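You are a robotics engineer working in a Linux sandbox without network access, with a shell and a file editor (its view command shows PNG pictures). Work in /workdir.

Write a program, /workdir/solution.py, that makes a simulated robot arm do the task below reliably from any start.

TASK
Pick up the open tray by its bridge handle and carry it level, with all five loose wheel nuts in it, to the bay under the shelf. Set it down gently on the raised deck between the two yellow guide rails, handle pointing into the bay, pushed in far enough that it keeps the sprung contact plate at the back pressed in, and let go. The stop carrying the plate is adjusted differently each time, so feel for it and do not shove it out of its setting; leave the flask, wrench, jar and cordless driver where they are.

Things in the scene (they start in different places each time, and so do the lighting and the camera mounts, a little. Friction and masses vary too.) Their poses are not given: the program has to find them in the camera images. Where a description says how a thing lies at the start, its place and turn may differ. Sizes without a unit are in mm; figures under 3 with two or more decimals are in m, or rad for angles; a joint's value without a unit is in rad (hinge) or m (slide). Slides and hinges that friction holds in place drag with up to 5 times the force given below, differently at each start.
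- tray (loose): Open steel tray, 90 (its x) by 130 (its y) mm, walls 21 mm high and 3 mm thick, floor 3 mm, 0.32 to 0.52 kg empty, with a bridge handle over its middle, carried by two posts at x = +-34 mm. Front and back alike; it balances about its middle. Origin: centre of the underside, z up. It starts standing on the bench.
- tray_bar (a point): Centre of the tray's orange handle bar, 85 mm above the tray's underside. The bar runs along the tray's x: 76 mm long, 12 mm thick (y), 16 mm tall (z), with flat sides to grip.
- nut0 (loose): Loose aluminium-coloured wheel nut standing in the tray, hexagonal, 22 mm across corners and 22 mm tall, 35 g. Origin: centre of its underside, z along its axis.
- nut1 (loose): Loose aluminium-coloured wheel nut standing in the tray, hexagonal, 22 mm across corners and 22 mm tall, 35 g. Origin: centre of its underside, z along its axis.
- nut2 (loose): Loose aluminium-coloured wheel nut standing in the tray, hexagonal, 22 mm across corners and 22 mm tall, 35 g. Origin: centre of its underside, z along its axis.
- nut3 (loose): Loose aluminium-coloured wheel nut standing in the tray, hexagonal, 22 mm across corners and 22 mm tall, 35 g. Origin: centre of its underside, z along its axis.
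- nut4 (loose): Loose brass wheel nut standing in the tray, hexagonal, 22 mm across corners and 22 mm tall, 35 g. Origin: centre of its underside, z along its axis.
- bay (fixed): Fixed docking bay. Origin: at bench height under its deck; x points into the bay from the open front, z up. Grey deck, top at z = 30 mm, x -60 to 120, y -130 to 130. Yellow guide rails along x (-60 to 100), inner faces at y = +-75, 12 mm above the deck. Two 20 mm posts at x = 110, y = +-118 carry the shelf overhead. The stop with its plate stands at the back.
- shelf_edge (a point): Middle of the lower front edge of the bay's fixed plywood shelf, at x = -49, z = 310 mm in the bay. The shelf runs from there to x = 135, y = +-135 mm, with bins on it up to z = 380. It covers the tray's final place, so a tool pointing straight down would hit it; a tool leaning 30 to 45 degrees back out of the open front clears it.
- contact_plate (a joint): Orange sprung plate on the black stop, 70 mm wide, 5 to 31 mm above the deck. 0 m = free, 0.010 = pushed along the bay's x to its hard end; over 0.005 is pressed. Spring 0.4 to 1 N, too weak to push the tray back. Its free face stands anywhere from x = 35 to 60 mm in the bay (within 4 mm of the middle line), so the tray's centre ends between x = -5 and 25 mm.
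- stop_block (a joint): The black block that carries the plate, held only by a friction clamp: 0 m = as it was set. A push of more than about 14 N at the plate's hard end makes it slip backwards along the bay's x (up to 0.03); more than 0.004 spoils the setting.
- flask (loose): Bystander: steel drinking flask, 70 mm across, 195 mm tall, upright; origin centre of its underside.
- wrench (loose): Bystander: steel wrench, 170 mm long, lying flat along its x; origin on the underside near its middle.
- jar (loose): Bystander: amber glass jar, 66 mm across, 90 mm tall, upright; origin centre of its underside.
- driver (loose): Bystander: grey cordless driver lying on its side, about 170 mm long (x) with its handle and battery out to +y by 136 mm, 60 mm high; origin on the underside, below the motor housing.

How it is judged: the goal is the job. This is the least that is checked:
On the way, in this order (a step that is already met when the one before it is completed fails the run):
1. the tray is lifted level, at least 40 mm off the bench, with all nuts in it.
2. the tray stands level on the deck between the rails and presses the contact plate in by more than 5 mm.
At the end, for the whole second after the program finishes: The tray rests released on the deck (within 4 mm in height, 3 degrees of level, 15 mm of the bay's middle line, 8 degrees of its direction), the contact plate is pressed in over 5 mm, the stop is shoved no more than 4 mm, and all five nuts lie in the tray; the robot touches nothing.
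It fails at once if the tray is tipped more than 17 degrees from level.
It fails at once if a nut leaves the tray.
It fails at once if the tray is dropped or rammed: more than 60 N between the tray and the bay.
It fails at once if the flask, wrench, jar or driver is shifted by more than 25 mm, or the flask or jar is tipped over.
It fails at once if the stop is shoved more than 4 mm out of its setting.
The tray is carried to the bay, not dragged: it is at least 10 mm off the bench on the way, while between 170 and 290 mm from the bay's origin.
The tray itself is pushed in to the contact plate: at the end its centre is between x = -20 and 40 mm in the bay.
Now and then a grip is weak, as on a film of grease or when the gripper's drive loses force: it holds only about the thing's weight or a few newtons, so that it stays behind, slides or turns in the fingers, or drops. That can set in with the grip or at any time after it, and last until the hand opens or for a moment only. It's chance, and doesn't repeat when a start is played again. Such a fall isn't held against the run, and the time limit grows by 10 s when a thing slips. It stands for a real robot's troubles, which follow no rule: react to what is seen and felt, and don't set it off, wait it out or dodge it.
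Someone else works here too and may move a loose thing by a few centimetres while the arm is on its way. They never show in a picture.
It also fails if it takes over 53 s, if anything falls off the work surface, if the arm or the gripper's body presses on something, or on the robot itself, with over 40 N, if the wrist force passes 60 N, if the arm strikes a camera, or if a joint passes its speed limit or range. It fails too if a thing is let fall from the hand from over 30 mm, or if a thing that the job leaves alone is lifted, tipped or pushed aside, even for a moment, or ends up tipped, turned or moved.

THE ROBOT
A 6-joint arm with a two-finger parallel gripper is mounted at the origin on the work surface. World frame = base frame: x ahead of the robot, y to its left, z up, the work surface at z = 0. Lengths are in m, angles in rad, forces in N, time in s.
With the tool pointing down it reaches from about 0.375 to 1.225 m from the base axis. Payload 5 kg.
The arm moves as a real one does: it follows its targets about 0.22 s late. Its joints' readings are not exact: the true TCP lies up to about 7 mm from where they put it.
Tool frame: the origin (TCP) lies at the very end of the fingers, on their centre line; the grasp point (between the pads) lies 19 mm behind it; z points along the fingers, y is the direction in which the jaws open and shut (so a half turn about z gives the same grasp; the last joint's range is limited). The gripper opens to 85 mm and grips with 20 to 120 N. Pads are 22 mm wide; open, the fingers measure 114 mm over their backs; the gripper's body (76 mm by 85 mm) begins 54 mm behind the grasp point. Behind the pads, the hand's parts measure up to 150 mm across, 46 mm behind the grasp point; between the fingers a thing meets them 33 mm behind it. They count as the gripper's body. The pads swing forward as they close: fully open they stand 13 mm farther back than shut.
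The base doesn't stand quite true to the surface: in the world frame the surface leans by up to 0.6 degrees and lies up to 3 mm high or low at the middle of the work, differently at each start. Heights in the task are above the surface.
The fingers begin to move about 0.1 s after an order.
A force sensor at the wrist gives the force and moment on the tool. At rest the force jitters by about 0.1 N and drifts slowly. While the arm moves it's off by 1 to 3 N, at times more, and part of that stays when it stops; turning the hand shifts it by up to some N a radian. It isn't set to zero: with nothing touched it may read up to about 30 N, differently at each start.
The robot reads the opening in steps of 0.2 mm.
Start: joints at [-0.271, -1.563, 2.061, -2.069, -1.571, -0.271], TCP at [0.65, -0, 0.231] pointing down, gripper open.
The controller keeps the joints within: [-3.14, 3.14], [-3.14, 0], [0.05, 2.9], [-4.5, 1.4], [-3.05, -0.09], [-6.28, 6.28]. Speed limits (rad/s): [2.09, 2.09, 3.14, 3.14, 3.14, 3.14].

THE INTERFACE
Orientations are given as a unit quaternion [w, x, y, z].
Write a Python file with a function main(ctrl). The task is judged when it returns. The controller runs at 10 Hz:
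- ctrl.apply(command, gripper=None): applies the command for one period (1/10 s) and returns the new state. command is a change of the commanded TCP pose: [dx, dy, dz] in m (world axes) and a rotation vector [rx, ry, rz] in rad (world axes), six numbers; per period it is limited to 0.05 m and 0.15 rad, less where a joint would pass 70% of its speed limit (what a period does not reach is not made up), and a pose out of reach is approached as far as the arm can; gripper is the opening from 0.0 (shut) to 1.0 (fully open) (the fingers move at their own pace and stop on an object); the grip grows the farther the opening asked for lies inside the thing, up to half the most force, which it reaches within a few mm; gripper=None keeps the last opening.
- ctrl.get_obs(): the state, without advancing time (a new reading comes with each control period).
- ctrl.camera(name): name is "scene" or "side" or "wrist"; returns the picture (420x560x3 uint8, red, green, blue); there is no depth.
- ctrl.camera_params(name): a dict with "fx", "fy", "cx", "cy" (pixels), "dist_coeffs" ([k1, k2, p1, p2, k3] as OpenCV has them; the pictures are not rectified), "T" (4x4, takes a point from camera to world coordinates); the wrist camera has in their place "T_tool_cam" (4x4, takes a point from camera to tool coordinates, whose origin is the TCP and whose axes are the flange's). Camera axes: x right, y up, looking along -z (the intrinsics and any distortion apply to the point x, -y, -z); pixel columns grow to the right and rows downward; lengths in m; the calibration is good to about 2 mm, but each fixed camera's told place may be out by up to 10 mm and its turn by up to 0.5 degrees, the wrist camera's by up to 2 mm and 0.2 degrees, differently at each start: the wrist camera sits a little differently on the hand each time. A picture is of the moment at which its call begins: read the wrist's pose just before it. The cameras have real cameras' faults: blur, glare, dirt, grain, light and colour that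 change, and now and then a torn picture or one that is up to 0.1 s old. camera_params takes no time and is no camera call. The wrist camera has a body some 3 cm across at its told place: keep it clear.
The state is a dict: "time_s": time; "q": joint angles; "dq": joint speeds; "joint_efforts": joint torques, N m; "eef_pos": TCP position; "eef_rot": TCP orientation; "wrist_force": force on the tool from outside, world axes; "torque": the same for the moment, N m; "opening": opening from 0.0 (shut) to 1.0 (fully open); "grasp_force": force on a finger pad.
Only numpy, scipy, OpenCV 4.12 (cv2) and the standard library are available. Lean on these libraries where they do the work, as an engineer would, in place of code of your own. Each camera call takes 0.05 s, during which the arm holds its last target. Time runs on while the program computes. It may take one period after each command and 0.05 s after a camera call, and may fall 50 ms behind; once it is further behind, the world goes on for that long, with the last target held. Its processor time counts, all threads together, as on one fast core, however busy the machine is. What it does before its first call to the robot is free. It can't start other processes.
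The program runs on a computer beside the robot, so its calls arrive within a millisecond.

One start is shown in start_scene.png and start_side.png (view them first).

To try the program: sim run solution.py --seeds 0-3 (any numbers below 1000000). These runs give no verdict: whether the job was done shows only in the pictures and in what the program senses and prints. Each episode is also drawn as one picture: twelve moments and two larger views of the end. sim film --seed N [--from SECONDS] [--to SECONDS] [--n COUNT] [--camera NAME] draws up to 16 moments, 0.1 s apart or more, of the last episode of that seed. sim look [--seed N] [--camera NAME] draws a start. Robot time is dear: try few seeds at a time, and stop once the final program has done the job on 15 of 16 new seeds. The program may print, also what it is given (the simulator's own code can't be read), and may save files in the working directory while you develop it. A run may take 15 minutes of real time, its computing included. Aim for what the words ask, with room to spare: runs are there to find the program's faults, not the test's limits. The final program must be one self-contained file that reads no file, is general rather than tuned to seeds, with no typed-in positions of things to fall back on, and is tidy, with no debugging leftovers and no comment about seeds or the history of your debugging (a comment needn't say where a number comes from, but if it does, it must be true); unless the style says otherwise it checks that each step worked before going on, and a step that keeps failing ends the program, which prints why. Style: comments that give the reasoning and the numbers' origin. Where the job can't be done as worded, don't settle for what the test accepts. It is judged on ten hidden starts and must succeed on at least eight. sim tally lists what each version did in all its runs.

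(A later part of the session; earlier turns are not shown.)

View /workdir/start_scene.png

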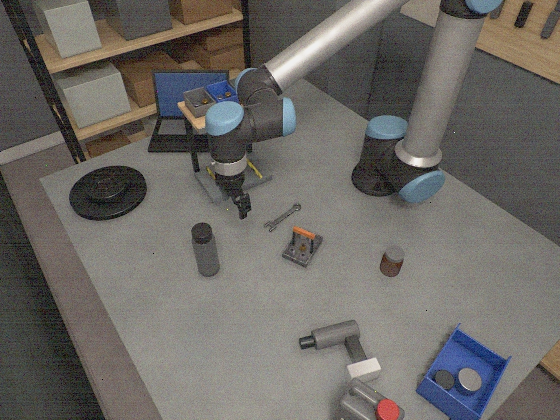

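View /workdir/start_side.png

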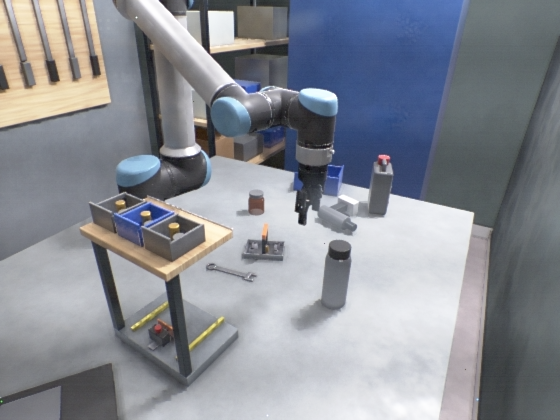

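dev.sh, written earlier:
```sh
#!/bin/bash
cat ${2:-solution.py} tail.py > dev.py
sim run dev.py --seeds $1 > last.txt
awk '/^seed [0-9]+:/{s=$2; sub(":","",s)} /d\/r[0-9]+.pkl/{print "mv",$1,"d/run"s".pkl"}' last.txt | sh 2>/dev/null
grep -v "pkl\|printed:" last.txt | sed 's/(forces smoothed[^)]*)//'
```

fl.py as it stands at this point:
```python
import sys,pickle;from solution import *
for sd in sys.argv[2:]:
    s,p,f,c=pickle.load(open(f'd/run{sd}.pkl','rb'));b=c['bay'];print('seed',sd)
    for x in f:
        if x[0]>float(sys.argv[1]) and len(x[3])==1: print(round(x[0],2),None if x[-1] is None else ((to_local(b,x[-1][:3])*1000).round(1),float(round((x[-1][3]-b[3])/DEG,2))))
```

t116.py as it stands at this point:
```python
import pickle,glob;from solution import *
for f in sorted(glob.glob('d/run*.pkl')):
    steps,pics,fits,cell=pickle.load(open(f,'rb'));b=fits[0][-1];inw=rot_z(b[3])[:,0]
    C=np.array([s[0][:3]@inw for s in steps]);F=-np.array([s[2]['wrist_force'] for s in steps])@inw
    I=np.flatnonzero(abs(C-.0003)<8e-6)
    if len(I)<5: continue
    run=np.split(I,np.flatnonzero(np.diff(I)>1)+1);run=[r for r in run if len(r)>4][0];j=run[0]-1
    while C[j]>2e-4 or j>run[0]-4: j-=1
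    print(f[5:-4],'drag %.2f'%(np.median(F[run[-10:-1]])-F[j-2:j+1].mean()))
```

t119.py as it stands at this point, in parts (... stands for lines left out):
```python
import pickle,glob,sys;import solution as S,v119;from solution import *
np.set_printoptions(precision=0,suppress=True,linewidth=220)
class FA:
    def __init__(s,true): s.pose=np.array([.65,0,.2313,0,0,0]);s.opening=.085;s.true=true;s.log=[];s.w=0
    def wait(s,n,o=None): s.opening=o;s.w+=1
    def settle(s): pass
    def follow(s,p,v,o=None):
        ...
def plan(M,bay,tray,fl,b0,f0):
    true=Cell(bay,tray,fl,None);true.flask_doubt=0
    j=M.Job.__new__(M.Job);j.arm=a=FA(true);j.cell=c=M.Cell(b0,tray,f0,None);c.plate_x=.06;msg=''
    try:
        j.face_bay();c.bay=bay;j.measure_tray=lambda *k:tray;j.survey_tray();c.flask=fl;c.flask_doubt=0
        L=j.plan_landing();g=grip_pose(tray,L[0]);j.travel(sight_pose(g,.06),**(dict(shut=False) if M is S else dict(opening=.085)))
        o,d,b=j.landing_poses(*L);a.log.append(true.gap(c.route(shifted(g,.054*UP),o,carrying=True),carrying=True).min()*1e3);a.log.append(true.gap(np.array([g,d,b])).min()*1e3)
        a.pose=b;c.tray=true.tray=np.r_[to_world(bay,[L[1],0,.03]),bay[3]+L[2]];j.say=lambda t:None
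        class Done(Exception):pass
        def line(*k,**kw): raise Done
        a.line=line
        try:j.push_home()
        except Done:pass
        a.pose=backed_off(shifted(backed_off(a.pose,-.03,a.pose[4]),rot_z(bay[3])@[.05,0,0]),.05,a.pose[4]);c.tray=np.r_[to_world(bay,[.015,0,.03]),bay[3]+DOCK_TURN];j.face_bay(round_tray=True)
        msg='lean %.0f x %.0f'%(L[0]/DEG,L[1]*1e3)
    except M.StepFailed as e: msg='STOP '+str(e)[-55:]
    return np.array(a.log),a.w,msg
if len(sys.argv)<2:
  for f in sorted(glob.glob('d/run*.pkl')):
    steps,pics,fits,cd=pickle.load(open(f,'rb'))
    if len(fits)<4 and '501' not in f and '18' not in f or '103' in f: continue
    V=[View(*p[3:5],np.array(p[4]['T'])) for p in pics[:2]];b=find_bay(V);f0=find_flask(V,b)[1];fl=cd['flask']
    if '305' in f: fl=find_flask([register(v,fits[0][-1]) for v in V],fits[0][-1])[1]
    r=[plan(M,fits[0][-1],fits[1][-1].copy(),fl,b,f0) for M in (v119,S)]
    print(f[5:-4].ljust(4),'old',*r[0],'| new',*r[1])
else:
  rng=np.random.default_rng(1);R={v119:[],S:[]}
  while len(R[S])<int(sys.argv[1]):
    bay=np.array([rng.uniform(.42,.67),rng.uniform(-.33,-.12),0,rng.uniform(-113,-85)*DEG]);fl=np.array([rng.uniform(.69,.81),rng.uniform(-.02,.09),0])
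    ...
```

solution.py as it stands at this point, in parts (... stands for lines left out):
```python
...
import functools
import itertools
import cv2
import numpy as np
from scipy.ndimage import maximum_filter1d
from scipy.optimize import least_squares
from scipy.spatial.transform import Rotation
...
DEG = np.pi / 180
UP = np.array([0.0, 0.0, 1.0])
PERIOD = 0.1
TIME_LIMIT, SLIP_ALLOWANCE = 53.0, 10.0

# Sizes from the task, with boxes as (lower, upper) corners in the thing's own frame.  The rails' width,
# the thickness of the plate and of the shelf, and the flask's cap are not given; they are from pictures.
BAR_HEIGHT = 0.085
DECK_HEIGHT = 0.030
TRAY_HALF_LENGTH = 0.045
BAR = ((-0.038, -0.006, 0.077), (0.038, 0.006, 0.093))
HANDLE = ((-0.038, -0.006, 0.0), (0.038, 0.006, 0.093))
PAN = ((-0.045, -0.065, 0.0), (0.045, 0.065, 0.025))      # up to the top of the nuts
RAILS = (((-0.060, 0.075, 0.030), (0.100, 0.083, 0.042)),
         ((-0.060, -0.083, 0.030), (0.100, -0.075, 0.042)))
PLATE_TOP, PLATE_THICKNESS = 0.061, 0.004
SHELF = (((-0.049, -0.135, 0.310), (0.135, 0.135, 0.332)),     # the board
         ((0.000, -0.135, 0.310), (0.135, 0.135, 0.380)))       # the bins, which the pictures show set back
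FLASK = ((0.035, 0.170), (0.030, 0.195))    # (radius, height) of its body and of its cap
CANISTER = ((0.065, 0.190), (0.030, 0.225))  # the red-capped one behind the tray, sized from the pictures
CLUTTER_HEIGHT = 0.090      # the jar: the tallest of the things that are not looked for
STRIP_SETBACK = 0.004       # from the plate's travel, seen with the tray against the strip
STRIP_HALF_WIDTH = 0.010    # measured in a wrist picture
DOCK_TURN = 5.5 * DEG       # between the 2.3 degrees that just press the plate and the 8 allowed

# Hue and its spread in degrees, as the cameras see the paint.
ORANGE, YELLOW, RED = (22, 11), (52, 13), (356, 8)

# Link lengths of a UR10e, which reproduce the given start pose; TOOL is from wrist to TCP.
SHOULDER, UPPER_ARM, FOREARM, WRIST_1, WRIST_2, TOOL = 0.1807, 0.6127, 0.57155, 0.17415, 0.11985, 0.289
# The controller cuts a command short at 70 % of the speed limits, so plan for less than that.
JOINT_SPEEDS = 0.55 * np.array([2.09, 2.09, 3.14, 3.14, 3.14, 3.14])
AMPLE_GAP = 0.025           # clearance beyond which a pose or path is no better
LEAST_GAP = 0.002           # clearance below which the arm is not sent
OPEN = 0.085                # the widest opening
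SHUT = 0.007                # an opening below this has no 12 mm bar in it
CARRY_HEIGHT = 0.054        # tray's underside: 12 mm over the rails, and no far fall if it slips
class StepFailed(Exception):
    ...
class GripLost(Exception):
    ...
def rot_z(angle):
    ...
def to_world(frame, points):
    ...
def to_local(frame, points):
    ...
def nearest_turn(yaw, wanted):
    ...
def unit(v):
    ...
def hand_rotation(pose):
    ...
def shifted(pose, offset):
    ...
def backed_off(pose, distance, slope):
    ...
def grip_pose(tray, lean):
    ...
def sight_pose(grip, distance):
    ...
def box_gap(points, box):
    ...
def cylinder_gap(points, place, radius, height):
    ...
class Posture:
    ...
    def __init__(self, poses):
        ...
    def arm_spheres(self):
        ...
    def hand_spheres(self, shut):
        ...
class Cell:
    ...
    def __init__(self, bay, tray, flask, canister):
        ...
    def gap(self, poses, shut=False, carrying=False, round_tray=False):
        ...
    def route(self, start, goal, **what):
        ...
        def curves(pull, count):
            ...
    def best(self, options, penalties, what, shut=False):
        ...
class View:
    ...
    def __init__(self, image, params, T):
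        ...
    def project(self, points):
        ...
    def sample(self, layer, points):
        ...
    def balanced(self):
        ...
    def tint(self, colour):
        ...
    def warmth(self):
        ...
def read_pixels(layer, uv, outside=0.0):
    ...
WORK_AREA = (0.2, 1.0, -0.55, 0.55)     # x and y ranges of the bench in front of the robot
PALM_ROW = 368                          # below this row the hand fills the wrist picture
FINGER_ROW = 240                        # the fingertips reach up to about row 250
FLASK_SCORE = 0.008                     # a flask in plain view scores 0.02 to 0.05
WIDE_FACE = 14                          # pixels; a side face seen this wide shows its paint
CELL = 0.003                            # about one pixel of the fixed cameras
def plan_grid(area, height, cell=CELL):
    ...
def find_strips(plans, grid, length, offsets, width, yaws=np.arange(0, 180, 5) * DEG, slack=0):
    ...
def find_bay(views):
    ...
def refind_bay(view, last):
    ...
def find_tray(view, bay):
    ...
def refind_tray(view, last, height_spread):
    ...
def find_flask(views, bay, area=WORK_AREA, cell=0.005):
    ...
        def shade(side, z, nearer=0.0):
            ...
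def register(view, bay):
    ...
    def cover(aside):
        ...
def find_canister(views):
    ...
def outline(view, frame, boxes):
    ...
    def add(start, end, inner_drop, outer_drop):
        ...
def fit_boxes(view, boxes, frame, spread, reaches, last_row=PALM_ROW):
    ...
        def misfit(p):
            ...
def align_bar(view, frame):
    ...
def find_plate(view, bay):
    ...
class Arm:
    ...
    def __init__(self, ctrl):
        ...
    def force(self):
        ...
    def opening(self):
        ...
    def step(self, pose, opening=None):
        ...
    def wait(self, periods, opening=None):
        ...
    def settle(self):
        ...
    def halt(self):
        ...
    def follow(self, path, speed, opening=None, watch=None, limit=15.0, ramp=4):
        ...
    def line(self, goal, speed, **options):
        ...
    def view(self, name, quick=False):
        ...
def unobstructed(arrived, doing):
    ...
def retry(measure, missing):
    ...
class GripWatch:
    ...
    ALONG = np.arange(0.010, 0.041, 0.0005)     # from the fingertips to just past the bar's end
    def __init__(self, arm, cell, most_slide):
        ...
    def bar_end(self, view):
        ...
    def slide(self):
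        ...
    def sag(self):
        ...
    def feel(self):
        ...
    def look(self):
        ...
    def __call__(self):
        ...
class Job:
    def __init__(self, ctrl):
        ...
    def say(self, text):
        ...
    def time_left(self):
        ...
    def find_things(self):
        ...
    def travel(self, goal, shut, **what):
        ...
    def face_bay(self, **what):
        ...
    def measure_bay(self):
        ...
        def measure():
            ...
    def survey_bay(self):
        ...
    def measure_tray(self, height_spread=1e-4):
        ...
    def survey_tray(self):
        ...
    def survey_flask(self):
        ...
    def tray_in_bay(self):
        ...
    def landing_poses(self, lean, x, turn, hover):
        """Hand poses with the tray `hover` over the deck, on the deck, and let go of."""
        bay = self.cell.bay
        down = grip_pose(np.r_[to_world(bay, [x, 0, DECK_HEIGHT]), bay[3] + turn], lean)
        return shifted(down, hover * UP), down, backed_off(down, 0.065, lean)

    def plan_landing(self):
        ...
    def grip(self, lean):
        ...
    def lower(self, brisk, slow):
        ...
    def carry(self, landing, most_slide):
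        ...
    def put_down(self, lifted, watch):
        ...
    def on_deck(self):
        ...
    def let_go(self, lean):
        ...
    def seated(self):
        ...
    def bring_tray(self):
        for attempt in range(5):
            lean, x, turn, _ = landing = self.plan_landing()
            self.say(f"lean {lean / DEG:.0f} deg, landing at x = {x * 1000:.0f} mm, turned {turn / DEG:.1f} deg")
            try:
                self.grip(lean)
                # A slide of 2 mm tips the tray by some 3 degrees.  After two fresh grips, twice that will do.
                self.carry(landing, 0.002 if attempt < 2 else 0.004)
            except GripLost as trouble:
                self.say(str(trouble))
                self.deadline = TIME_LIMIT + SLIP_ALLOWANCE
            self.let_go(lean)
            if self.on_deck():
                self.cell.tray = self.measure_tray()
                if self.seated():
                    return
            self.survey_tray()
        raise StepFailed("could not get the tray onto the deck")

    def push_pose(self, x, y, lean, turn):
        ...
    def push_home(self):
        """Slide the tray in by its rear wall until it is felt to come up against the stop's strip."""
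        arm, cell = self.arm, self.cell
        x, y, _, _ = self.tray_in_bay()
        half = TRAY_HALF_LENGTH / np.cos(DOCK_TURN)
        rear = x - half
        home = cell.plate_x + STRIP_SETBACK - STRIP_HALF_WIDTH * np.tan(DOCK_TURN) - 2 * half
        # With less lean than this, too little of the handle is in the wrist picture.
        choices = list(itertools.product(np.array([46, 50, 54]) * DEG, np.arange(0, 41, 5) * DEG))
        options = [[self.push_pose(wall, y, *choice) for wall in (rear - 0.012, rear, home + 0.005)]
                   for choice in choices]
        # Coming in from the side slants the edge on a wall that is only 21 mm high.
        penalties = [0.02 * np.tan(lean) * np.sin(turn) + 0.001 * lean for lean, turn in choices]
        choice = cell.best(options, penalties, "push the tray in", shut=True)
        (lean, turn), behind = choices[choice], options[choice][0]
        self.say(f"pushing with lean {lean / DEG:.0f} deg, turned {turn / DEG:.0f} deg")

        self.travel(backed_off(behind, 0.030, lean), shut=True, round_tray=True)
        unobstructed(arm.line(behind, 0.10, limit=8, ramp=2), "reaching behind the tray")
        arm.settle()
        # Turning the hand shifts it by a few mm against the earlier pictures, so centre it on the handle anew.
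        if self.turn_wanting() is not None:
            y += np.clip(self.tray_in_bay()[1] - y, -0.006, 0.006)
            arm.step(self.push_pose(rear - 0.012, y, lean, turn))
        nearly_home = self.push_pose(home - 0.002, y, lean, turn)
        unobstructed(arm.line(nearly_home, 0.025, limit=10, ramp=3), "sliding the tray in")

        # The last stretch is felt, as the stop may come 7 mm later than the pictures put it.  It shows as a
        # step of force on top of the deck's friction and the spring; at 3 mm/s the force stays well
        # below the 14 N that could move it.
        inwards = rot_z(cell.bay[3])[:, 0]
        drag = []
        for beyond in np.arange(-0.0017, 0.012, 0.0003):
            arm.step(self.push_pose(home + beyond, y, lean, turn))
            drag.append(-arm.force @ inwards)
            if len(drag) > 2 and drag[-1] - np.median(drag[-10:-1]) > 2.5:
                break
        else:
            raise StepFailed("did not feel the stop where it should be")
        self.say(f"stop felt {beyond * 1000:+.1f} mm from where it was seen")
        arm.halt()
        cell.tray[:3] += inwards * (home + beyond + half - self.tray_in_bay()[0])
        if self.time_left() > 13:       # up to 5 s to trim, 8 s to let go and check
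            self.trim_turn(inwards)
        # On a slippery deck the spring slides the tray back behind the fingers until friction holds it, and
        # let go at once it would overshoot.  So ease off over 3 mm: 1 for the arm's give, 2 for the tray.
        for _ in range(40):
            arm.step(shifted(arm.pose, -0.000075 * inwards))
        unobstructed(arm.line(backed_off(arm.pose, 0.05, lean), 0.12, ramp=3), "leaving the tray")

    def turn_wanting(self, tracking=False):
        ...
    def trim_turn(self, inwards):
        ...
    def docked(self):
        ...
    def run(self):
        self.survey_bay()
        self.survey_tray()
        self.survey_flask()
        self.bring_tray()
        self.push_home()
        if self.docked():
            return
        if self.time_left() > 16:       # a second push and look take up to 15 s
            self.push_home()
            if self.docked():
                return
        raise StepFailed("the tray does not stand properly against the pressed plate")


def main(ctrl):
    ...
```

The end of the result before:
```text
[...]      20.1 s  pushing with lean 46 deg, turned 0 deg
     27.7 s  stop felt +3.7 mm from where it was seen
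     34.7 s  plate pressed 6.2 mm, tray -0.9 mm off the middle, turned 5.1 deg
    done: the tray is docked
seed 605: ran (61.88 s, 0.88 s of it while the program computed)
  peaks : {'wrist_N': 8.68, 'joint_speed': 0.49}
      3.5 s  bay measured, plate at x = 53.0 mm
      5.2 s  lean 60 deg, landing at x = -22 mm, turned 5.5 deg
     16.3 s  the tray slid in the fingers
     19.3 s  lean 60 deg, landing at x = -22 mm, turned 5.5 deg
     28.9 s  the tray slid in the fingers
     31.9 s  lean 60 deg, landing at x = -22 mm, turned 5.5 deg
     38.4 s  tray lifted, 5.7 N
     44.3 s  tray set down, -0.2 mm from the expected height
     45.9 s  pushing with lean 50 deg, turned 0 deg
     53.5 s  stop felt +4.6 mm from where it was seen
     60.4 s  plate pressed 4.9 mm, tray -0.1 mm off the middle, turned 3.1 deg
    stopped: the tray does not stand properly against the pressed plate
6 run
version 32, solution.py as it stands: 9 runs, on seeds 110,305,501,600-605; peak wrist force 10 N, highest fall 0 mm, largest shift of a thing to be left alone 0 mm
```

```bash
cd /workdir && cp solution.py v32.py && sed 's/        self.bring_tray()/        self.plan_landing(); return/' solution.py > exp9.py && ./dev.sh 600 exp9.py | grep -v drawn; cat > t121.py <<'EOF'
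import pickle,glob;from solution import *
np.set_printoptions(precision=0,suppress=True,linewidth=220)
for sd in (600,305,501):
    steps,pics,fits,cd=pickle.load(open(f'd/run{sd}.pkl','rb'));j=Job.__new__(Job);j.cell=c=Cell(cd['bay'],cd['tray'],cd['flask'],None);c.flask_doubt=0
    if sd==305: c.flask=c.flask-[-.013,.029,0]
    print(sd,to_local(c.bay,c.flask)*1e3,c.bay[3]/DEG)
    for L in range(30,67,4): print(L,np.array([c.gap(np.array([j.push_pose(w,-.002,L*DEG,T*DEG) for w in(-.032-.045-.012,-.077,cd['plate_x']-.083)]),shut=True).min()*1e3 for T in range(0,71,10)]))
for f in sorted(glob.glob('d/run*.pkl')):
    steps,pics,fits,cd=pickle.load(open(f,'rb'));B=[x for x in fits if len(x[3])==2 and x[-1] is not None]
    if B[-1][0]<20: continue
    v=View(*pics[B[0][1]][3:6]);b=refind_bay(v,B[0][-1]);px=find_plate(v,b);y=np.arange(-.05,.05,.0002)
    w=v.sample(v.warmth(),to_world(b,np.stack([px+.002+0*y,y,0*y+PLATE_TOP],-1))[None])[0];yp=y[w>.5*np.median(w[150:350])].mean()
    v2=View(*pics[B[-1][1]][3:6]);b2=refind_bay(v2,B[-1][-1]);t=[x[-1] for x in fits if x[-1] is not None][-1]
    print(f[5:-4],'plate y %.1f lever %.1f turn %.1f pressed %.1f'%(yp*1e3,35+(to_local(b2,t[:3])[1]-yp)*1e3,(t[3]-b2[3])/DEG,(find_plate(v2,b2)-px)*1e3))
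EOF
python3 t121.py
```

```text
seed 600: ran (7.52 s, 0.82 s of it while the program computed)
  peaks : {'wrist_N': 1.14, 'joint_speed': 0.35}
          flask 0.026 [0.785 0.   ] [array([0., 0.]), array([0., 0.])]
          gap look into the bay [64.]
      3.2 s  bay measured, plate at x = 37.2 mm
          gap look at the tray [211.]
          flask 0.043 [0.784 0.002] [array([0.006, 0.004]), array([-0.008,  0.012])]
          gap set the tray down [128. 144.  23.  23.  25.]
    done: the tray is docked
          slides
1 run
600 [-249.  388.   -4.] -84.75491526479446
30 [  8. -15. -37. -55. -68. -76. -76. -69.]
34 [   1.  -25.  -49.  -70.  -88.  -98. -100.  -91.]
38 [  -4.  -32.  -59.  -84. -105. -119. -123. -113.]
42 [  -7.  -37.  -66.  -94. -120. -139. -146. -135.]
46 [  -8.  -39.  -69. -100. -130. -156. -169. -158.]
50 [  -7.  -37.  -69. -102. -135. -167. -193. -183.]
54 [ -18.  -32.  -64.  -98. -134. -169. -217. -224.]
58 [ -40.  -50.  -56.  -90. -126. -161. -211. -224.]
62 [ -64.  -73.  -77.  -78. -113. -145. -188. -224.]
66 [ -88.  -95.  -99. -100.  -98. -126. -169. -224.]
305 [-178.   57.   -0.] -95.79543785727735
30 [-35. -29. -17.  -4.  10.  24.  16.  -6.]
34 [-44. -34. -19.  -3.  13.  28.  27.   7.]
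38 [-51. -35. -17.   0.  17.  33.  40.  23.]
42 [-48. -32. -15.   4.  22.  29.  25.  25.]
46 [-48. -30. -14.   7.  15.   8.   5.   4.]
50 [-46. -32. -11.   5.  -6. -13. -16. -17.]
54 [-42. -28.  -6. -17. -28. -34. -38. -38.]
58 [-47. -25. -23. -40. -50. -56. -59. -60.]
62 [-51. -25. -47. -64. -73. -79. -81. -82.]
66 [ -52.  -43.  -72.  -88.  -97. -101. -104. -104.]
501 [-157.   57.   -5.] -95.59799076107686
30 [-42. -35. -27. -13.   0.  13.  13.  -8.]
34 [-46. -37. -22.  -9.   6.  19.  24.   5.]
38 [-43. -34. -18.  -2.  12.  26.  37.  22.]
42 [-35. -28. -14.   3.  19.  34.  31.  30.]
46 [-41. -26.  -9.   9.  23.  15.  11.   9.]
50 [-47. -29.  -7.  14.   2.  -6. -10. -12.]
54 [-51. -30.  -5.  -7. -20. -28. -32. -33.]
58 [-47. -28.  -9. -30. -42. -50. -54. -55.]
62 [-42. -24. -33. -54. -66. -72. -76. -77.]
66 [-37. -22. -58. -78. -89. -95. -98. -99.]
0 plate y 3.2 lever 28.7 turn 3.7 pressed 5.8
1 plate y 1.4 lever 34.5 turn 4.3 pressed 5.9
10 plate y 3.4 lever 32.8 turn 5.5 pressed 6.8
11 plate y 1.5 lever 32.4 turn 5.8 pressed 7.0
110 plate y -1.4 lever 33.0 turn 4.9 pressed 6.2
115 plate y -1.1 lever 36.1 turn 5.2 pressed 6.7
12 plate y 2.1 lever 32.9 turn 5.8 pressed 7.4
13 plate y 3.8 lever 30.0 turn 5.8 pressed 7.2
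14 plate y -0.0 lever 35.3 turn 6.1 pressed 7.7
15 plate y 0.8 lever 36.0 turn 5.5 pressed 6.7
16 plate y 3.5 lever 31.5 turn 5.0 pressed 6.7
17 plate y -4.2 lever 38.9 turn 4.8 pressed 6.1
19 plate y 2.6 lever 33.5 turn 5.3 pressed 7.3
2 plate y 1.2 lever 32.8 turn 4.2 pressed 5.2
207 plate y 3.2 lever 32.5 turn 4.7 pressed 6.2
21 plate y 1.4 lever 31.7 turn 2.8 pressed 5.9
22 plate y 0.2 lever 33.9 turn 5.7 pressed 6.9
3 plate y -3.9 lever 38.2 turn 5.1 pressed 6.5
303 plate y -2.0 lever 36.1 turn 4.5 pressed 5.5
4 plate y -0.1 lever 35.1 turn 5.0 pressed 6.3
5 plate y 3.2 lever 30.3 turn 4.7 pressed 6.5
6 plate y -3.0 lever 37.0 turn 5.3 pressed 6.9
7 plate y -0.7 lever 36.3 turn 5.4 pressed 6.5
8 plate y -0.1 lever 34.9 turn 4.5 pressed 6.0
9 plate y -0.5 lever 34.6 turn 5.4 pressed 6.7
```

```bash
cd /workdir && python3 - <<'EOF'
s=open('solution.py').read()
def rep(a,b):
    global s
    assert s.count(a)==1,(s.count(a),a)
    s=s.replace(a,b)
rep("np.arange(0, 41, 5) * DEG))","np.arange(-20, 41, 5) * DEG))")
rep("0.02 * np.tan(lean) * np.sin(turn) + 0.001","0.02 * np.tan(lean) * abs(np.sin(turn)) + 0.001")
rep("TRAY_HALF_LENGTH = 0.045\n","TRAY_HALF_LENGTH, TRAY_HALF_WIDTH = 0.045, 0.065\n")
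rep("\n# Hue and its spread","DOCK_Y = -0.004             # towards the plate's pressed end, so the spring has less lever to turn the tray back\n\n# Hue and its spread")
rep('''        """Hand poses with the tray `hover` over the deck, on the deck, and let go of."""
        bay = self.cell.bay
        down = grip_pose(np.r_[to_world(bay, [x, 0, DECK_HEIGHT]), bay[3] + turn], lean)
''','''        """Hand poses with the tray `hover` over the deck, on the deck, and let go of.  It lands as far
        towards DOCK_Y as leaves 4 mm to the rail."""
        bay = self.cell.bay
        y = RAILS[1][1][1] + 0.004 + TRAY_HALF_WIDTH * np.cos(turn) + TRAY_HALF_LENGTH * np.sin(turn)
        down = grip_pose(np.r_[to_world(bay, [x, y, DECK_HEIGHT]), bay[3] + turn], lean)
''')
rep('''        nearly_home = self.push_pose(home - 0.002, y, lean, turn)
''','''        # The fingers' friction steers the tray sideways, if that is done gently: by at most 1 in 10.
        y += np.clip(DOCK_Y - self.tray_in_bay()[1], -0.1 * (home - rear + 0.012), 0)
        nearly_home = self.push_pose(home - 0.002, y, lean, turn)
''')
rep('''            self.let_go(lean)
            if self.on_deck():
                self.cell.tray = self.measure_tray()
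                if self.seated():
                    return
            self.survey_tray()
''','''            stood = self.cell.tray
            self.let_go(lean)
            if self.on_deck():
                self.cell.tray = self.measure_tray()
                if self.seated():
                    return
            if np.linalg.norm(self.cell.tray[:2] - stood[:2]) < 0.010:
                self.cell.tray = stood      # back in its place, whose height is known
            else:
                self.survey_tray()
''')
open('solution.py','w').write(s)
EOF
awk 'length>120{print FNR": "length}' solution.py; sed -i 's/import solution as S,v119/import solution as S,v32 as v119/; s/(dict(shut=False) if M is S else dict(opening=.085))/dict(shut=False)/; s/uniform(.42,.67)/uniform(.40,.67)/; s/uniform(-113,-85)/uniform(-115,-82)/; s/c.plate_x=.06;/c.plate_x=.047;/; s/c.flask=fl;c.flask_doubt=0/c.flask=fl;c.flask_doubt=0/' t119.py; python3 t119.py 600; python3 - <<'EOF'
import pickle;from solution import *
np.set_printoptions(precision=0,suppress=True,linewidth=220)
steps,pics,fits,cd=pickle.load(open(f'd/run600.pkl','rb'));j=Job.__new__(Job);j.cell=c=Cell(cd['bay'],cd['tray'],cd['flask'],None)
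for L in (46,50,54): print(L,np.array([c.gap(np.array([j.push_pose(w,-.002,L*DEG,T*DEG) for w in(-.089,-.077,cd['plate_x']-.083)]),shut=True).min()*1e3 for T in range(-20,1,5)]))
EOF
```

```text
v32 touch 1 <8mm 13 stops 15 good 585 waits 69 Counter({'oom to set the tray down ': 7, 'room to push the tray in ': 7, 'o clear path for the arm ': 1})
solution touch 1 <8mm 10 stops 8 good 592 waits 69 Counter({'oom to set the tray down ': 7, 'o clear path for the arm ': 1})
46 [58. 40. 23.  7. -8.]
50 [51. 37. 24.  9. -7.]
54 [ 34.  19.   5.  -7. -18.]
```

```bash
cd /workdir && python3 - <<'EOF'
s=open('solution.py').read()
def rep(a,b):
    global s
    assert s.count(a)==1,(s.count(a),a)
    s=s.replace(a,b)
rep('''        # The fingers' friction steers the tray sideways, if that is done gently: by at most 1 in 10.
        y += np.clip(DOCK_Y - self.tray_in_bay()[1], -0.1 * (home - rear + 0.012), 0)
''','''        y += steer
''')
rep('''        # With less lean than this,''','''        # The fingers' friction can steer the tray on to DOCK_Y, if that is done gently: by at most 1 in 10.
        steer = np.clip(DOCK_Y - y, -0.1 * (home - rear + 0.012), 0)
        # With less lean than this,''')
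open('solution.py','w').write(s)
EOF
md5sum solution.py; for s in 2 605 600; do sim run solution.py --seeds $s | sed 's/(forces smoothed[^)]*)//' | grep -v "^1 run\|printed"; done | tee fin16.txt; sim tally | tail -1
```

```text
f4de8d17106bc5e3a5f33e6dda6c1a7e  solution.py
seed 2: ran (35.07 s, 0.82 s of it while the program computed)
  peaks : {'wrist_N': 7.47, 'joint_speed': 0.48}
      3.5 s  bay measured, plate at x = 43.4 mm
      5.4 s  lean 66 deg, landing at x = -32 mm, turned 5.5 deg
     11.3 s  tray lifted, 5.7 N
     16.9 s  tray set down, +2.2 mm from the expected height
     18.5 s  pushing with lean 54 deg, turned 5 deg
     26.6 s  stop felt +6.7 mm from where it was seen
     33.6 s  plate pressed 5.2 mm, tray -3.5 mm off the middle, turned 5.0 deg
    done: the tray is docked
seed 2 drawn, picture: /workdir/pics/film_143_2.png
seed 605: ran (35.83 s, 0.82 s of it while the program computed)
  peaks : {'wrist_N': 7.89, 'joint_speed': 0.49}
      3.4 s  bay measured, plate at x = 52.7 mm
      5.2 s  lean 60 deg, landing at x = -22 mm, turned 5.5 deg
     12.0 s  tray lifted, 5.5 N
     18.0 s  tray set down, -0.7 mm from the expected height
     19.6 s  pushing with lean 50 deg, turned 0 deg
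     27.3 s  stop felt +4.9 mm from where it was seen
     34.4 s  plate pressed 5.5 mm, tray -3.3 mm off the middle, turned 4.3 deg
    done: the tray is docked
seed 605 drawn, picture: /workdir/pics/film_144_605.png
seed 600: ran (58.13 s, 0.88 s of it while the program computed)
  peaks : {'wrist_N': 6.83, 'joint_speed': 0.44}
      3.3 s  bay measured, plate at x = 37.3 mm
      5.8 s  lean 42 deg, landing at x = -42 mm, turned 5.5 deg
     15.1 s  the tray slid in the fingers
     16.7 s  lean 42 deg, landing at x = -42 mm, turned 5.5 deg
     21.5 s  the tray slid in the fingers
     23.1 s  lean 42 deg, landing at x = -42 mm, turned 5.5 deg
     28.5 s  tray lifted, 7.2 N
     36.3 s  tray set down, -0.4 mm from the expected height
     37.9 s  pushing with lean 50 deg, turned -10 deg
     45.8 s  stop felt +4.0 mm from where it was seen
     45.9 s  trimming the tray's turn by +4.5 deg
     56.7 s  plate pressed 6.9 mm, tray -3.0 mm off the middle, turned 4.9 deg
    done: the tray is docked
seed 600 drawn, picture: /workdir/pics/film_145_600.png
version 34, solution.py as it stands: 3 runs, on seeds 2,600,605; peak wrist force 8 N, highest fall 0 mm, largest shift of a thing to be left alone 0 mm
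```

```bash
cd /workdir && sim run solution.py --seeds 700-705 | sed 's/(forces smoothed[^)]*)//' | grep -v "printed\|drawn" | tee fin17.txt; sim tally | tail -1
```

```text
seed 700: ran (50.85 s, 0.85 s of it while the program computed)
  peaks : {'wrist_N': 6.78, 'joint_speed': 0.42}
      3.5 s  bay measured, plate at x = 48.0 mm
      5.4 s  lean 52 deg, landing at x = -22 mm, turned 5.5 deg
     10.8 s  the tray slid in the fingers
     12.4 s  lean 52 deg, landing at x = -22 mm, turned 5.5 deg
     17.1 s  the tray slid in the fingers
     18.6 s  lean 52 deg, landing at x = -22 mm, turned 5.5 deg
     23.6 s  tray lifted, 8.0 N
     30.2 s  tray set down, +0.6 mm from the expected height
     31.9 s  pushing with lean 46 deg, turned 0 deg
     40.0 s  stop felt +7.0 mm from where it was seen
     40.0 s  trimming the tray's turn by -1.4 deg
     49.4 s  plate pressed 7.2 mm, tray -2.7 mm off the middle, turned 5.4 deg
    done: the tray is docked
seed 701: ran (36.07 s, 0.87 s of it while the program computed)
  peaks : {'wrist_N': 10.38, 'joint_speed': 0.44}
      3.2 s  bay measured, plate at x = 58.9 mm
      5.2 s  lean 52 deg, landing at x = -22 mm, turned 5.5 deg
     11.5 s  tray lifted, 7.5 N
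     17.7 s  tray set down, +2.6 mm from the expected height
     19.3 s  pushing with lean 46 deg, turned 0 deg
     27.5 s  stop felt +5.5 mm from where it was seen
     34.6 s  plate pressed 6.6 mm, tray -2.9 mm off the middle, turned 6.3 deg
    done: the tray is docked
seed 702: ran (36.07 s, 0.87 s of it while the program computed)
  peaks : {'wrist_N': 7.61, 'joint_speed': 0.44}
      3.3 s  bay measured, plate at x = 54.3 mm
      5.3 s  lean 52 deg, landing at x = -22 mm, turned 5.5 deg
     11.2 s  tray lifted, 6.5 N
     18.0 s  tray set down, +0.2 mm from the expected height
     19.6 s  pushing with lean 46 deg, turned 0 deg
     27.6 s  stop felt +5.5 mm from where it was seen
     34.6 s  plate pressed 7.1 mm, tray -2.8 mm off the middle, turned 5.6 deg
    done: the tray is docked
seed 703: ran (37.68 s, 0.88 s of it while the program computed)
  peaks : {'wrist_N': 6.19, 'joint_speed': 0.51}
      3.6 s  bay measured, plate at x = 52.2 mm
      5.4 s  lean 58 deg, landing at x = -32 mm, turned 5.5 deg
     11.3 s  tray lifted, 6.9 N
     17.4 s  tray set down, +1.6 mm from the expected height
     19.0 s  pushing with lean 46 deg, turned 25 deg
     26.6 s  stop felt +4.6 mm from where it was seen
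     26.7 s  trimming the tray's turn by -1.4 deg
     36.2 s  plate pressed 6.9 mm, tray -2.8 mm off the middle, turned 5.7 deg
    done: the tray is docked
seed 704: ran (38.24 s, 0.89 s of it while the program computed)
  peaks : {'wrist_N': 8.08, 'joint_speed': 0.43}
      3.2 s  bay measured, plate at x = 49.2 mm
      5.3 s  lean 52 deg, landing at x = -22 mm, turned 5.5 deg
     11.1 s  tray lifted, 7.6 N
     17.7 s  tray set down, +1.1 mm from the expected height
     19.3 s  pushing with lean 46 deg, turned 0 deg
     26.7 s  stop felt +4.6 mm from where it was seen
     26.8 s  trimming the tray's turn by +1.2 deg
     36.8 s  plate pressed 7.2 mm, tray -2.8 mm off the middle, turned 5.7 deg
    done: the tray is docked
seed 705: ran (48.94 s, 0.79 s of it while the program computed)
  peaks : {'wrist_N': 9.76, 'joint_speed': 0.43}
      3.5 s  bay measured, plate at x = 56.5 mm
      6.1 s  lean 52 deg, landing at x = -22 mm, turned 5.5 deg
     15.8 s  the tray slid in the fingers
     17.4 s  lean 52 deg, landing at x = -22 mm, turned 5.5 deg
     22.3 s  tray lifted, 8.4 N
     30.2 s  tray set down, +0.6 mm from the expected height
     31.8 s  pushing with lean 46 deg, turned 0 deg
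     40.4 s  stop felt +7.0 mm from where it was seen
     47.5 s  plate pressed 6.9 mm, tray -3.1 mm off the middle, turned 6.2 deg
    done: the tray is docked
6 run
version 34, solution.py as it stands: 9 runs, on seeds 2,600,605,700-705; peak wrist force 10 N, highest fall 1 mm, largest shift of a thing to be left alone 0 mm
```

```bash
cd /workdir && sim run solution.py --seeds 706-710 | sed 's/(forces smoothed[^)]*)//' | grep -v "printed\|drawn" | tee fin18.txt; sim tally | tail -1
```

```text
seed 706: ran (36.5 s, 0.8 s of it while the program computed)
  peaks : {'wrist_N': 7.49, 'joint_speed': 0.44}
      4.2 s  bay measured, plate at x = 37.4 mm
      6.2 s  lean 58 deg, landing at x = -22 mm, turned 5.5 deg
     12.4 s  tray lifted, 7.8 N
     18.8 s  tray set down, +1.1 mm from the expected height
     20.4 s  pushing with lean 46 deg, turned 0 deg
     28.0 s  stop felt +6.7 mm from where it was seen
     35.0 s  plate pressed 6.5 mm, tray -3.2 mm off the middle, turned 5.0 deg
    done: the tray is docked
seed 707: ran (38.0 s, 0.85 s of it while the program computed)
  peaks : {'wrist_N': 7.55, 'joint_speed': 0.52}
      3.5 s  bay measured, plate at x = 44.5 mm
      5.4 s  lean 66 deg, landing at x = -42 mm, turned 5.5 deg
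     11.2 s  tray lifted, 6.8 N
     17.0 s  tray set down, +0.2 mm from the expected height
     18.6 s  pushing with lean 46 deg, turned 30 deg
     26.8 s  stop felt +4.9 mm from where it was seen
     26.9 s  trimming the tray's turn by -1.0 deg
     36.5 s  plate pressed 6.4 mm, tray -3.2 mm off the middle, turned 4.9 deg
    done: the tray is docked
seed 708: ran (36.68 s, 0.82 s of it while the program computed)
  peaks : {'wrist_N': 7.53, 'joint_speed': 0.51}
      3.5 s  bay measured, plate at x = 41.5 mm
      4.9 s  lean 66 deg, landing at x = -42 mm, turned 5.5 deg
     10.6 s  tray lifted, 6.4 N
     15.4 s  tray set down, +2.2 mm from the expected height
     17.0 s  pushing with lean 54 deg, turned 15 deg
     25.2 s  stop felt +5.8 mm from where it was seen
     25.3 s  trimming the tray's turn by -1.7 deg
     35.2 s  plate pressed 6.2 mm, tray -2.3 mm off the middle, turned 5.7 deg
    done: the tray is docked
seed 709: ran (40.15 s, 0.85 s of it while the program computed)
  peaks : {'wrist_N': 6.77, 'joint_speed': 0.52}
      3.5 s  bay measured, plate at x = 40.9 mm
      5.3 s  lean 66 deg, landing at x = -42 mm, turned 5.5 deg
     12.2 s  tray lifted, 7.2 N
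     18.4 s  tray set down, +0.7 mm from the expected height
     19.9 s  pushing with lean 50 deg, turned 25 deg
     27.9 s  stop felt +5.2 mm from where it was seen
     27.9 s  trimming the tray's turn by -2.9 deg
     38.7 s  plate pressed 6.5 mm, tray -1.9 mm off the middle, turned 5.0 deg
    done: the tray is docked
seed 710: ran (33.59 s, 0.79 s of it while the program computed)
  peaks : {'wrist_N': 7.81, 'joint_speed': 0.48}
      3.5 s  bay measured, plate at x = 38.7 mm
      4.9 s  lean 66 deg, landing at x = -22 mm, turned 5.5 deg
     11.8 s  tray lifted, 6.7 N
     17.0 s  tray set down, +1.1 mm from the expected height
     18.6 s  pushing with lean 54 deg, turned 0 deg
     25.1 s  stop felt +3.4 mm from where it was seen
     32.1 s  plate pressed 7.9 mm, tray -3.3 mm off the middle, turned 4.9 deg
    done: the tray is docked
5 run
version 34, solution.py as it stands: 14 runs, on seeds 2,600,605,700-710; peak wrist force 10 N, highest fall 1 mm, largest shift of a thing to be left alone 0 mm
```

```bash
cd /workdir && sim run solution.py --seeds 711-715 | sed 's/(forces smoothed[^)]*)//' | grep -v "printed\|drawn" | tee fin19.txt; sim tally | tail -1
```

```text
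seed 711: ran (34.9 s, 0.95 s of it while the program computed)
  peaks : {'wrist_N': 9.21, 'joint_speed': 0.43}
      3.3 s  bay measured, plate at x = 52.2 mm
      5.0 s  lean 52 deg, landing at x = -22 mm, turned 5.5 deg
     11.3 s  tray lifted, 8.7 N
     17.6 s  tray set down, +0.4 mm from the expected height
     19.2 s  pushing with lean 46 deg, turned 0 deg
     26.4 s  stop felt +3.7 mm from where it was seen
     33.5 s  plate pressed 7.0 mm, tray +2.1 mm off the middle, turned 6.0 deg
    done: the tray is docked
seed 712: ran (37.84 s, 0.89 s of it while the program computed)
  peaks : {'wrist_N': 7.52, 'joint_speed': 0.42}
      4.1 s  bay measured, plate at x = 42.9 mm
      6.5 s  lean 52 deg, landing at x = -22 mm, turned 5.5 deg
     12.8 s  tray lifted, 7.8 N
     20.1 s  tray set down, -1.1 mm from the expected height
     21.7 s  pushing with lean 46 deg, turned 5 deg
     29.3 s  stop felt +6.1 mm from where it was seen
     36.4 s  plate pressed 6.4 mm, tray -2.6 mm off the middle, turned 5.4 deg
    done: the tray is docked
seed 713: ran (35.08 s, 0.83 s of it while the program computed)
  peaks : {'wrist_N': 7.79, 'joint_speed': 0.51}
      3.7 s  bay measured, plate at x = 51.1 mm
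      5.6 s  lean 66 deg, landing at x = -32 mm, turned 5.5 deg
     11.3 s  tray lifted, 6.3 N
     17.8 s  tray set down, -0.3 mm from the expected height
     19.4 s  pushing with lean 54 deg, turned 10 deg
     26.7 s  stop felt +2.8 mm from where it was seen
     33.6 s  plate pressed 5.7 mm, tray -4.3 mm off the middle, turned 4.2 deg
    done: the tray is docked
seed 714: ran (54.03 s, 0.92 s of it while the program computed)
  peaks : {'wrist_N': 10.65, 'joint_speed': 0.44}
      3.3 s  bay measured, plate at x = 55.3 mm
      5.0 s  lean 52 deg, landing at x = -22 mm, turned 5.5 deg
     10.5 s  the tray slid in the fingers
     12.1 s  lean 52 deg, landing at x = -22 mm, turned 5.5 deg
     22.3 s  the tray slid in the fingers
     23.9 s  lean 52 deg, landing at x = -22 mm, turned 5.5 deg
     29.3 s  tray lifted, 7.5 N
     35.5 s  tray set down, +0.6 mm from the expected height
     37.1 s  pushing with lean 46 deg, turned 0 deg
     45.5 s  stop felt +7.3 mm from where it was seen
     52.6 s  plate pressed 8.0 mm, tray -2.9 mm off the middle, turned 6.1 deg
    done: the tray is docked
seed 715: ran (14.73 s, 0.83 s of it while the program computed)
  peaks : {'wrist_N': 1.09, 'joint_speed': 0.47}
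      3.5 s  bay measured, plate at x = 37.3 mm
      5.4 s  lean 66 deg, landing at x = -22 mm, turned 5.5 deg
    stopped: the handle's place would not settle
5 run
version 34, solution.py as it stands: 19 runs, on seeds 2,600,605,700-715; peak wrist force 11 N, highest fall 1 mm, largest shift of a thing to be left alone 0 mm
```

```bash
cd /workdir && python3 - <<'EOF'
import cv2,glob,numpy as np,subprocess
W=[]
for s in range(700,716):
    im=cv2.imread(glob.glob(f'pics/film_*_{s}.png')[0]);w=im[675:1125,0:600].copy() if s==715 else im[675:1005,80:520].copy();w=cv2.resize(w,(440,330));cv2.putText(w,str(s),(5,320),0,.8,(0,0,255),2);W.append(w)
cv2.imwrite('m0.png',np.vstack([np.hstack(W[i:i+4]) for i in range(0,16,4)]))
R=[]
for s,a,b in((715,5.2,13.5),(705,9.8,16.4),(714,16,22.6)):
    o=subprocess.run(f'sim film --seed {s} --from {a} --to {b} --n 12 --camera wrist',shell=True,capture_output=True,text=True).stdout;R.append(cv2.imread(o.split()[-1]))
cv2.imwrite('m2.png',np.vstack(R))
EOF
md5sum solution.py; wc -l solution.py; grep -n -i "seed\|debug\|open(" solution.py; awk 'length>120{print FNR}' solution.py
```

View /workdir/m0.png

View /workdir/m2.png

```text
f4de8d17106bc5e3a5f33e6dda6c1a7e  solution.py
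1047 solution.py
```

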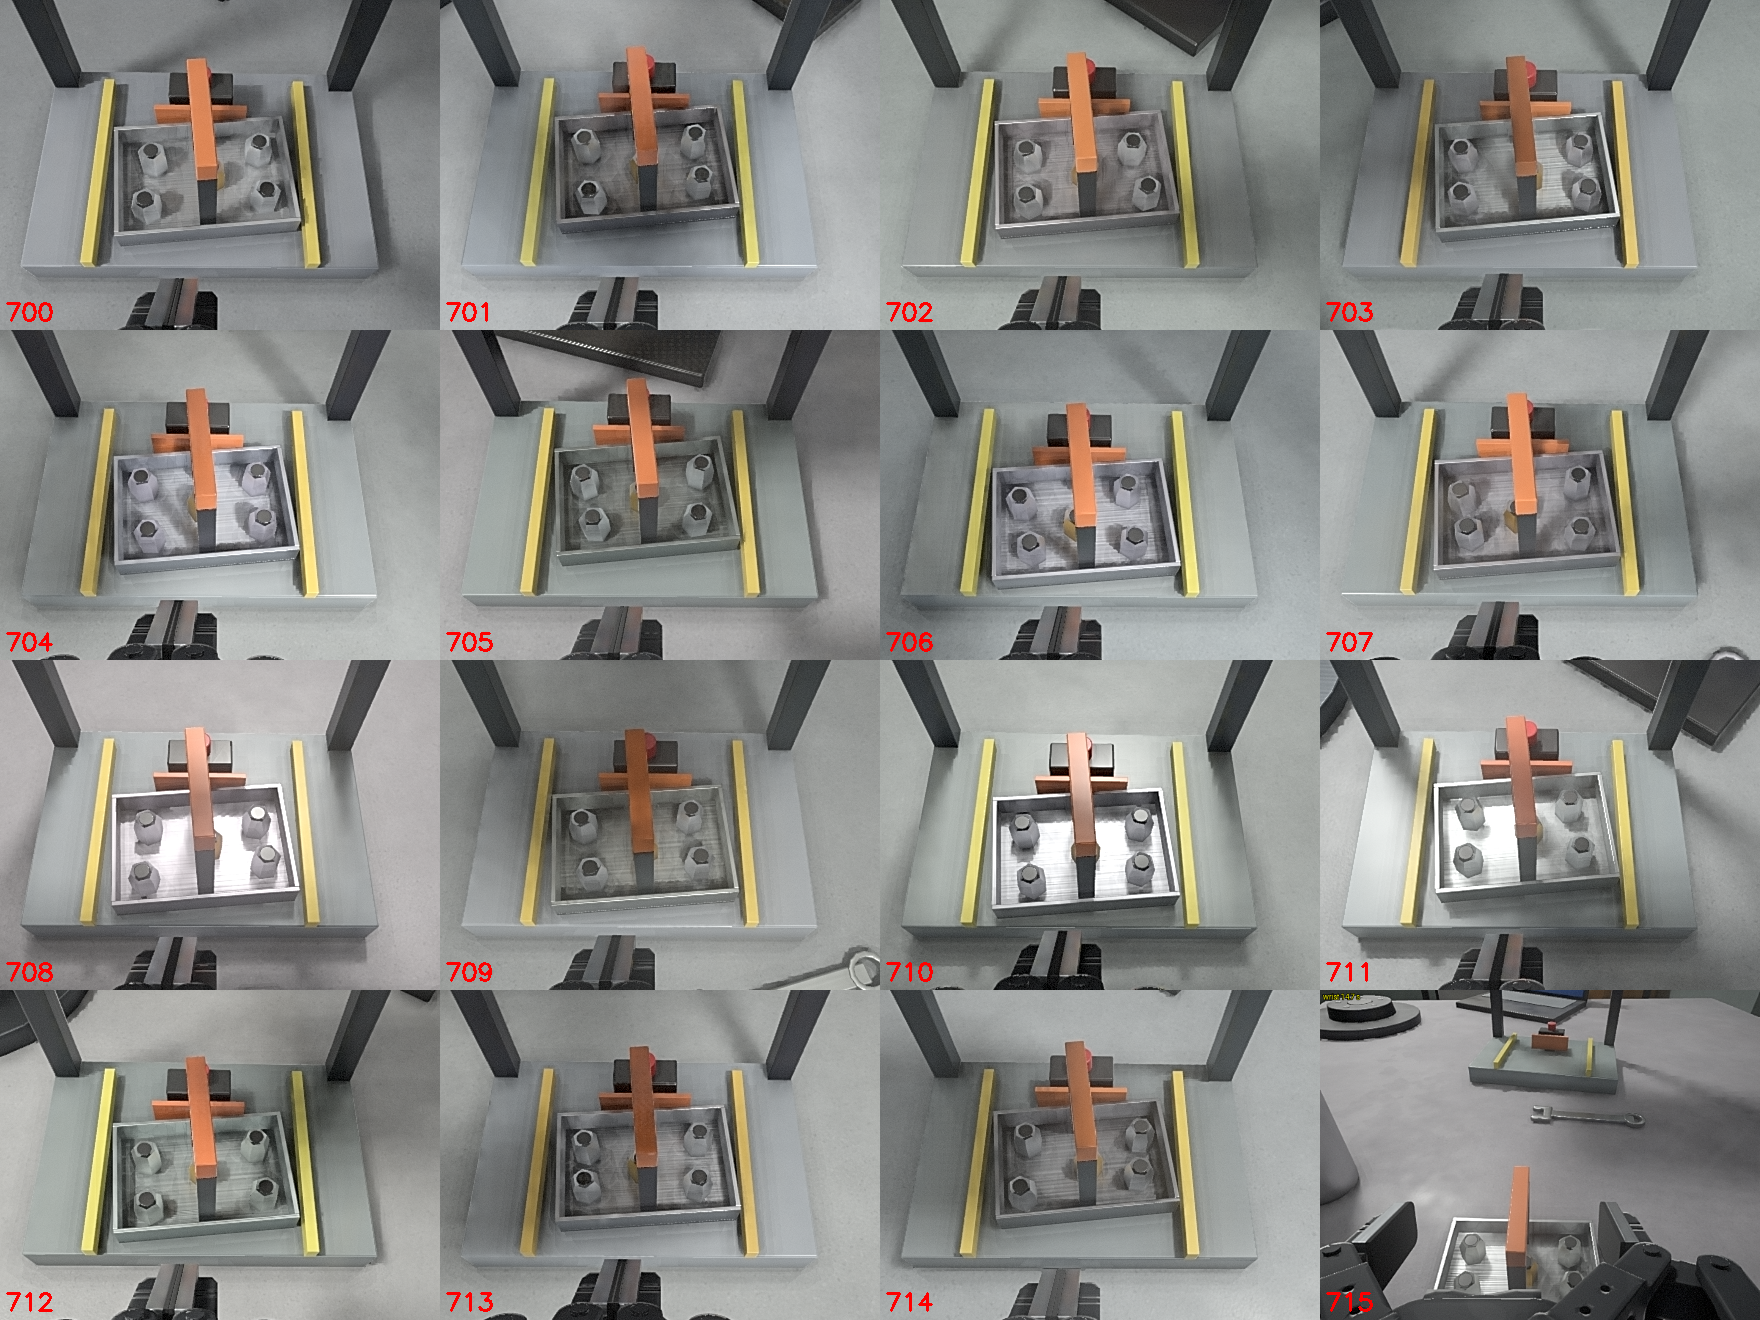

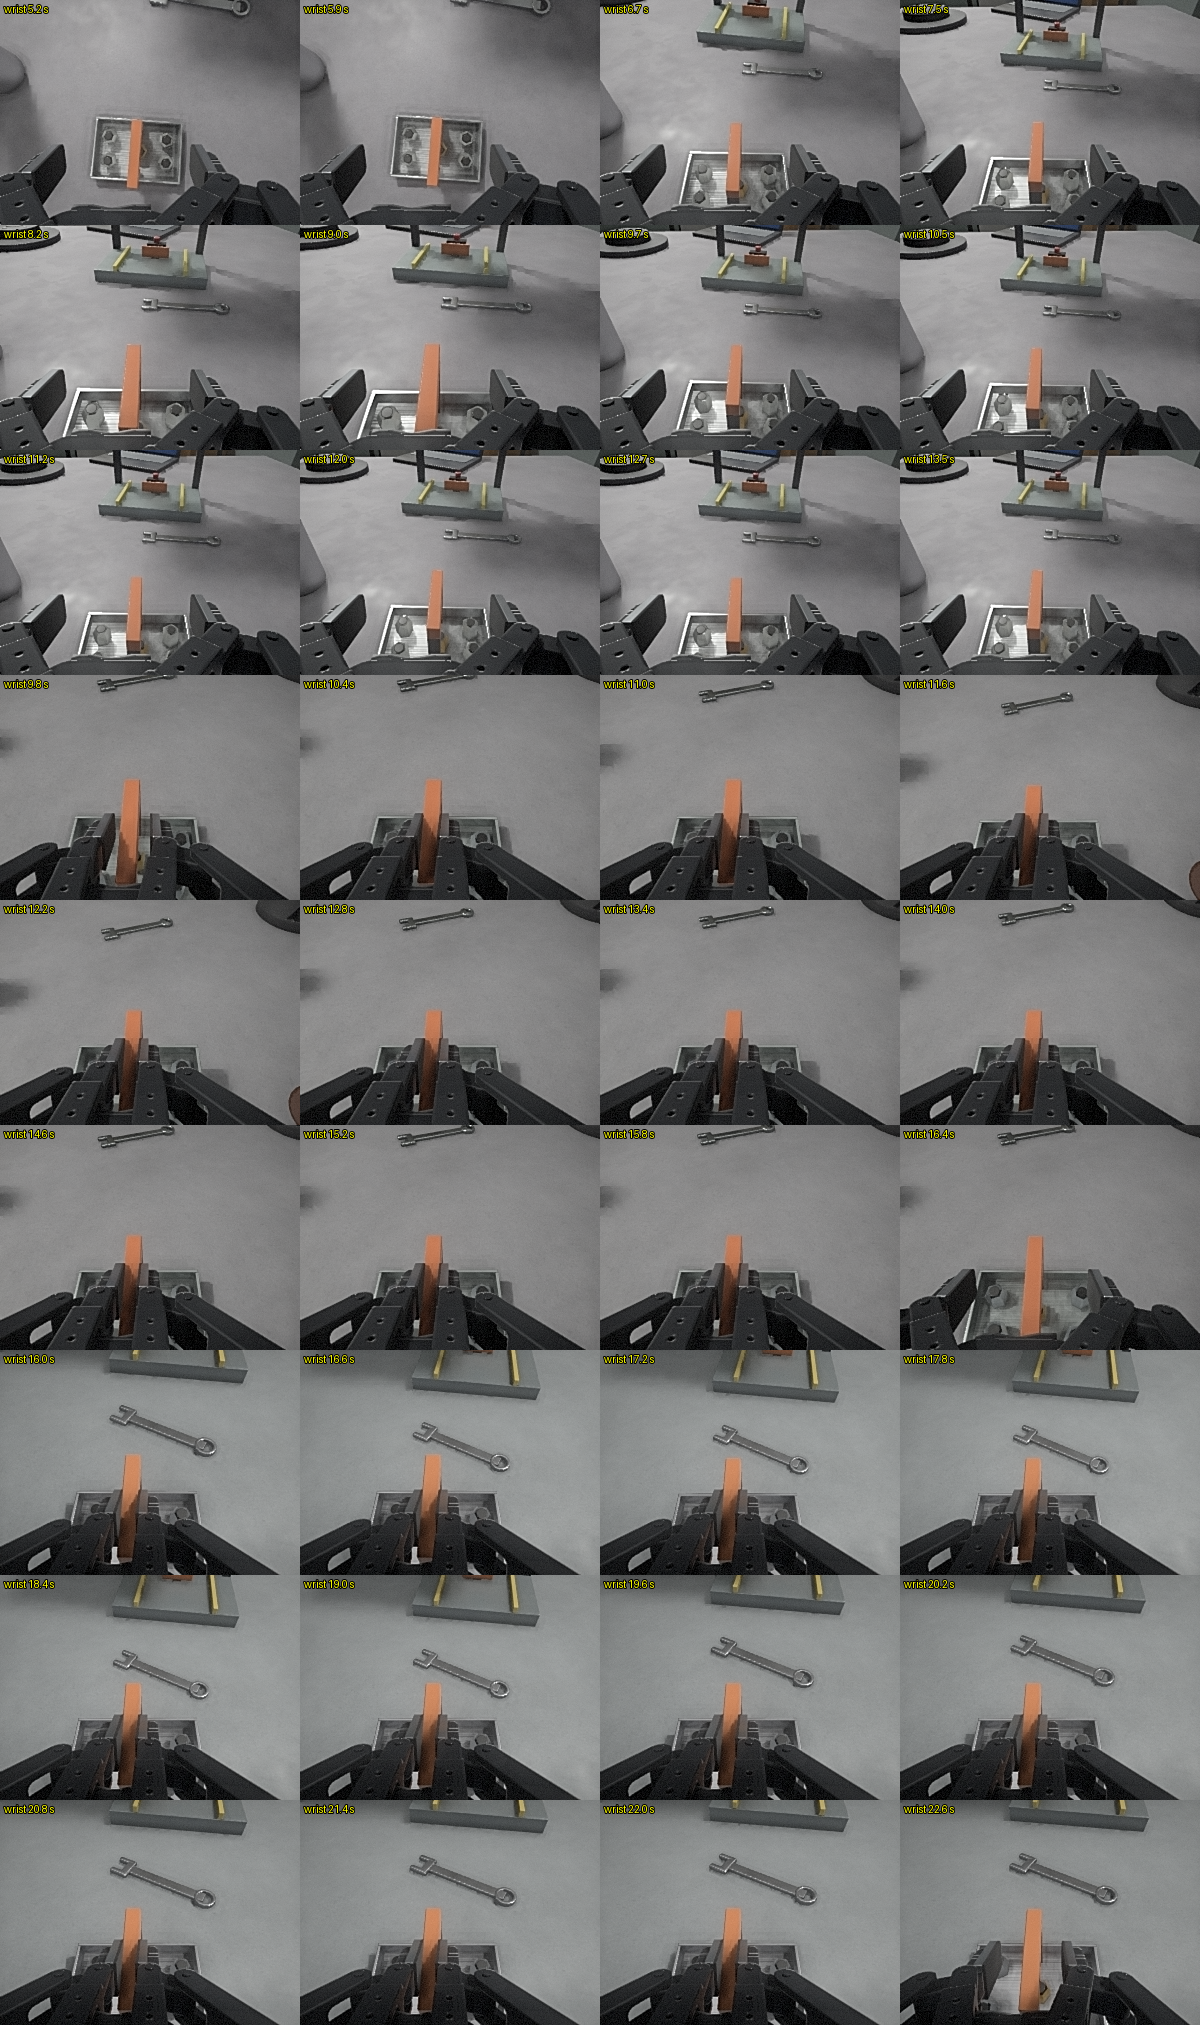

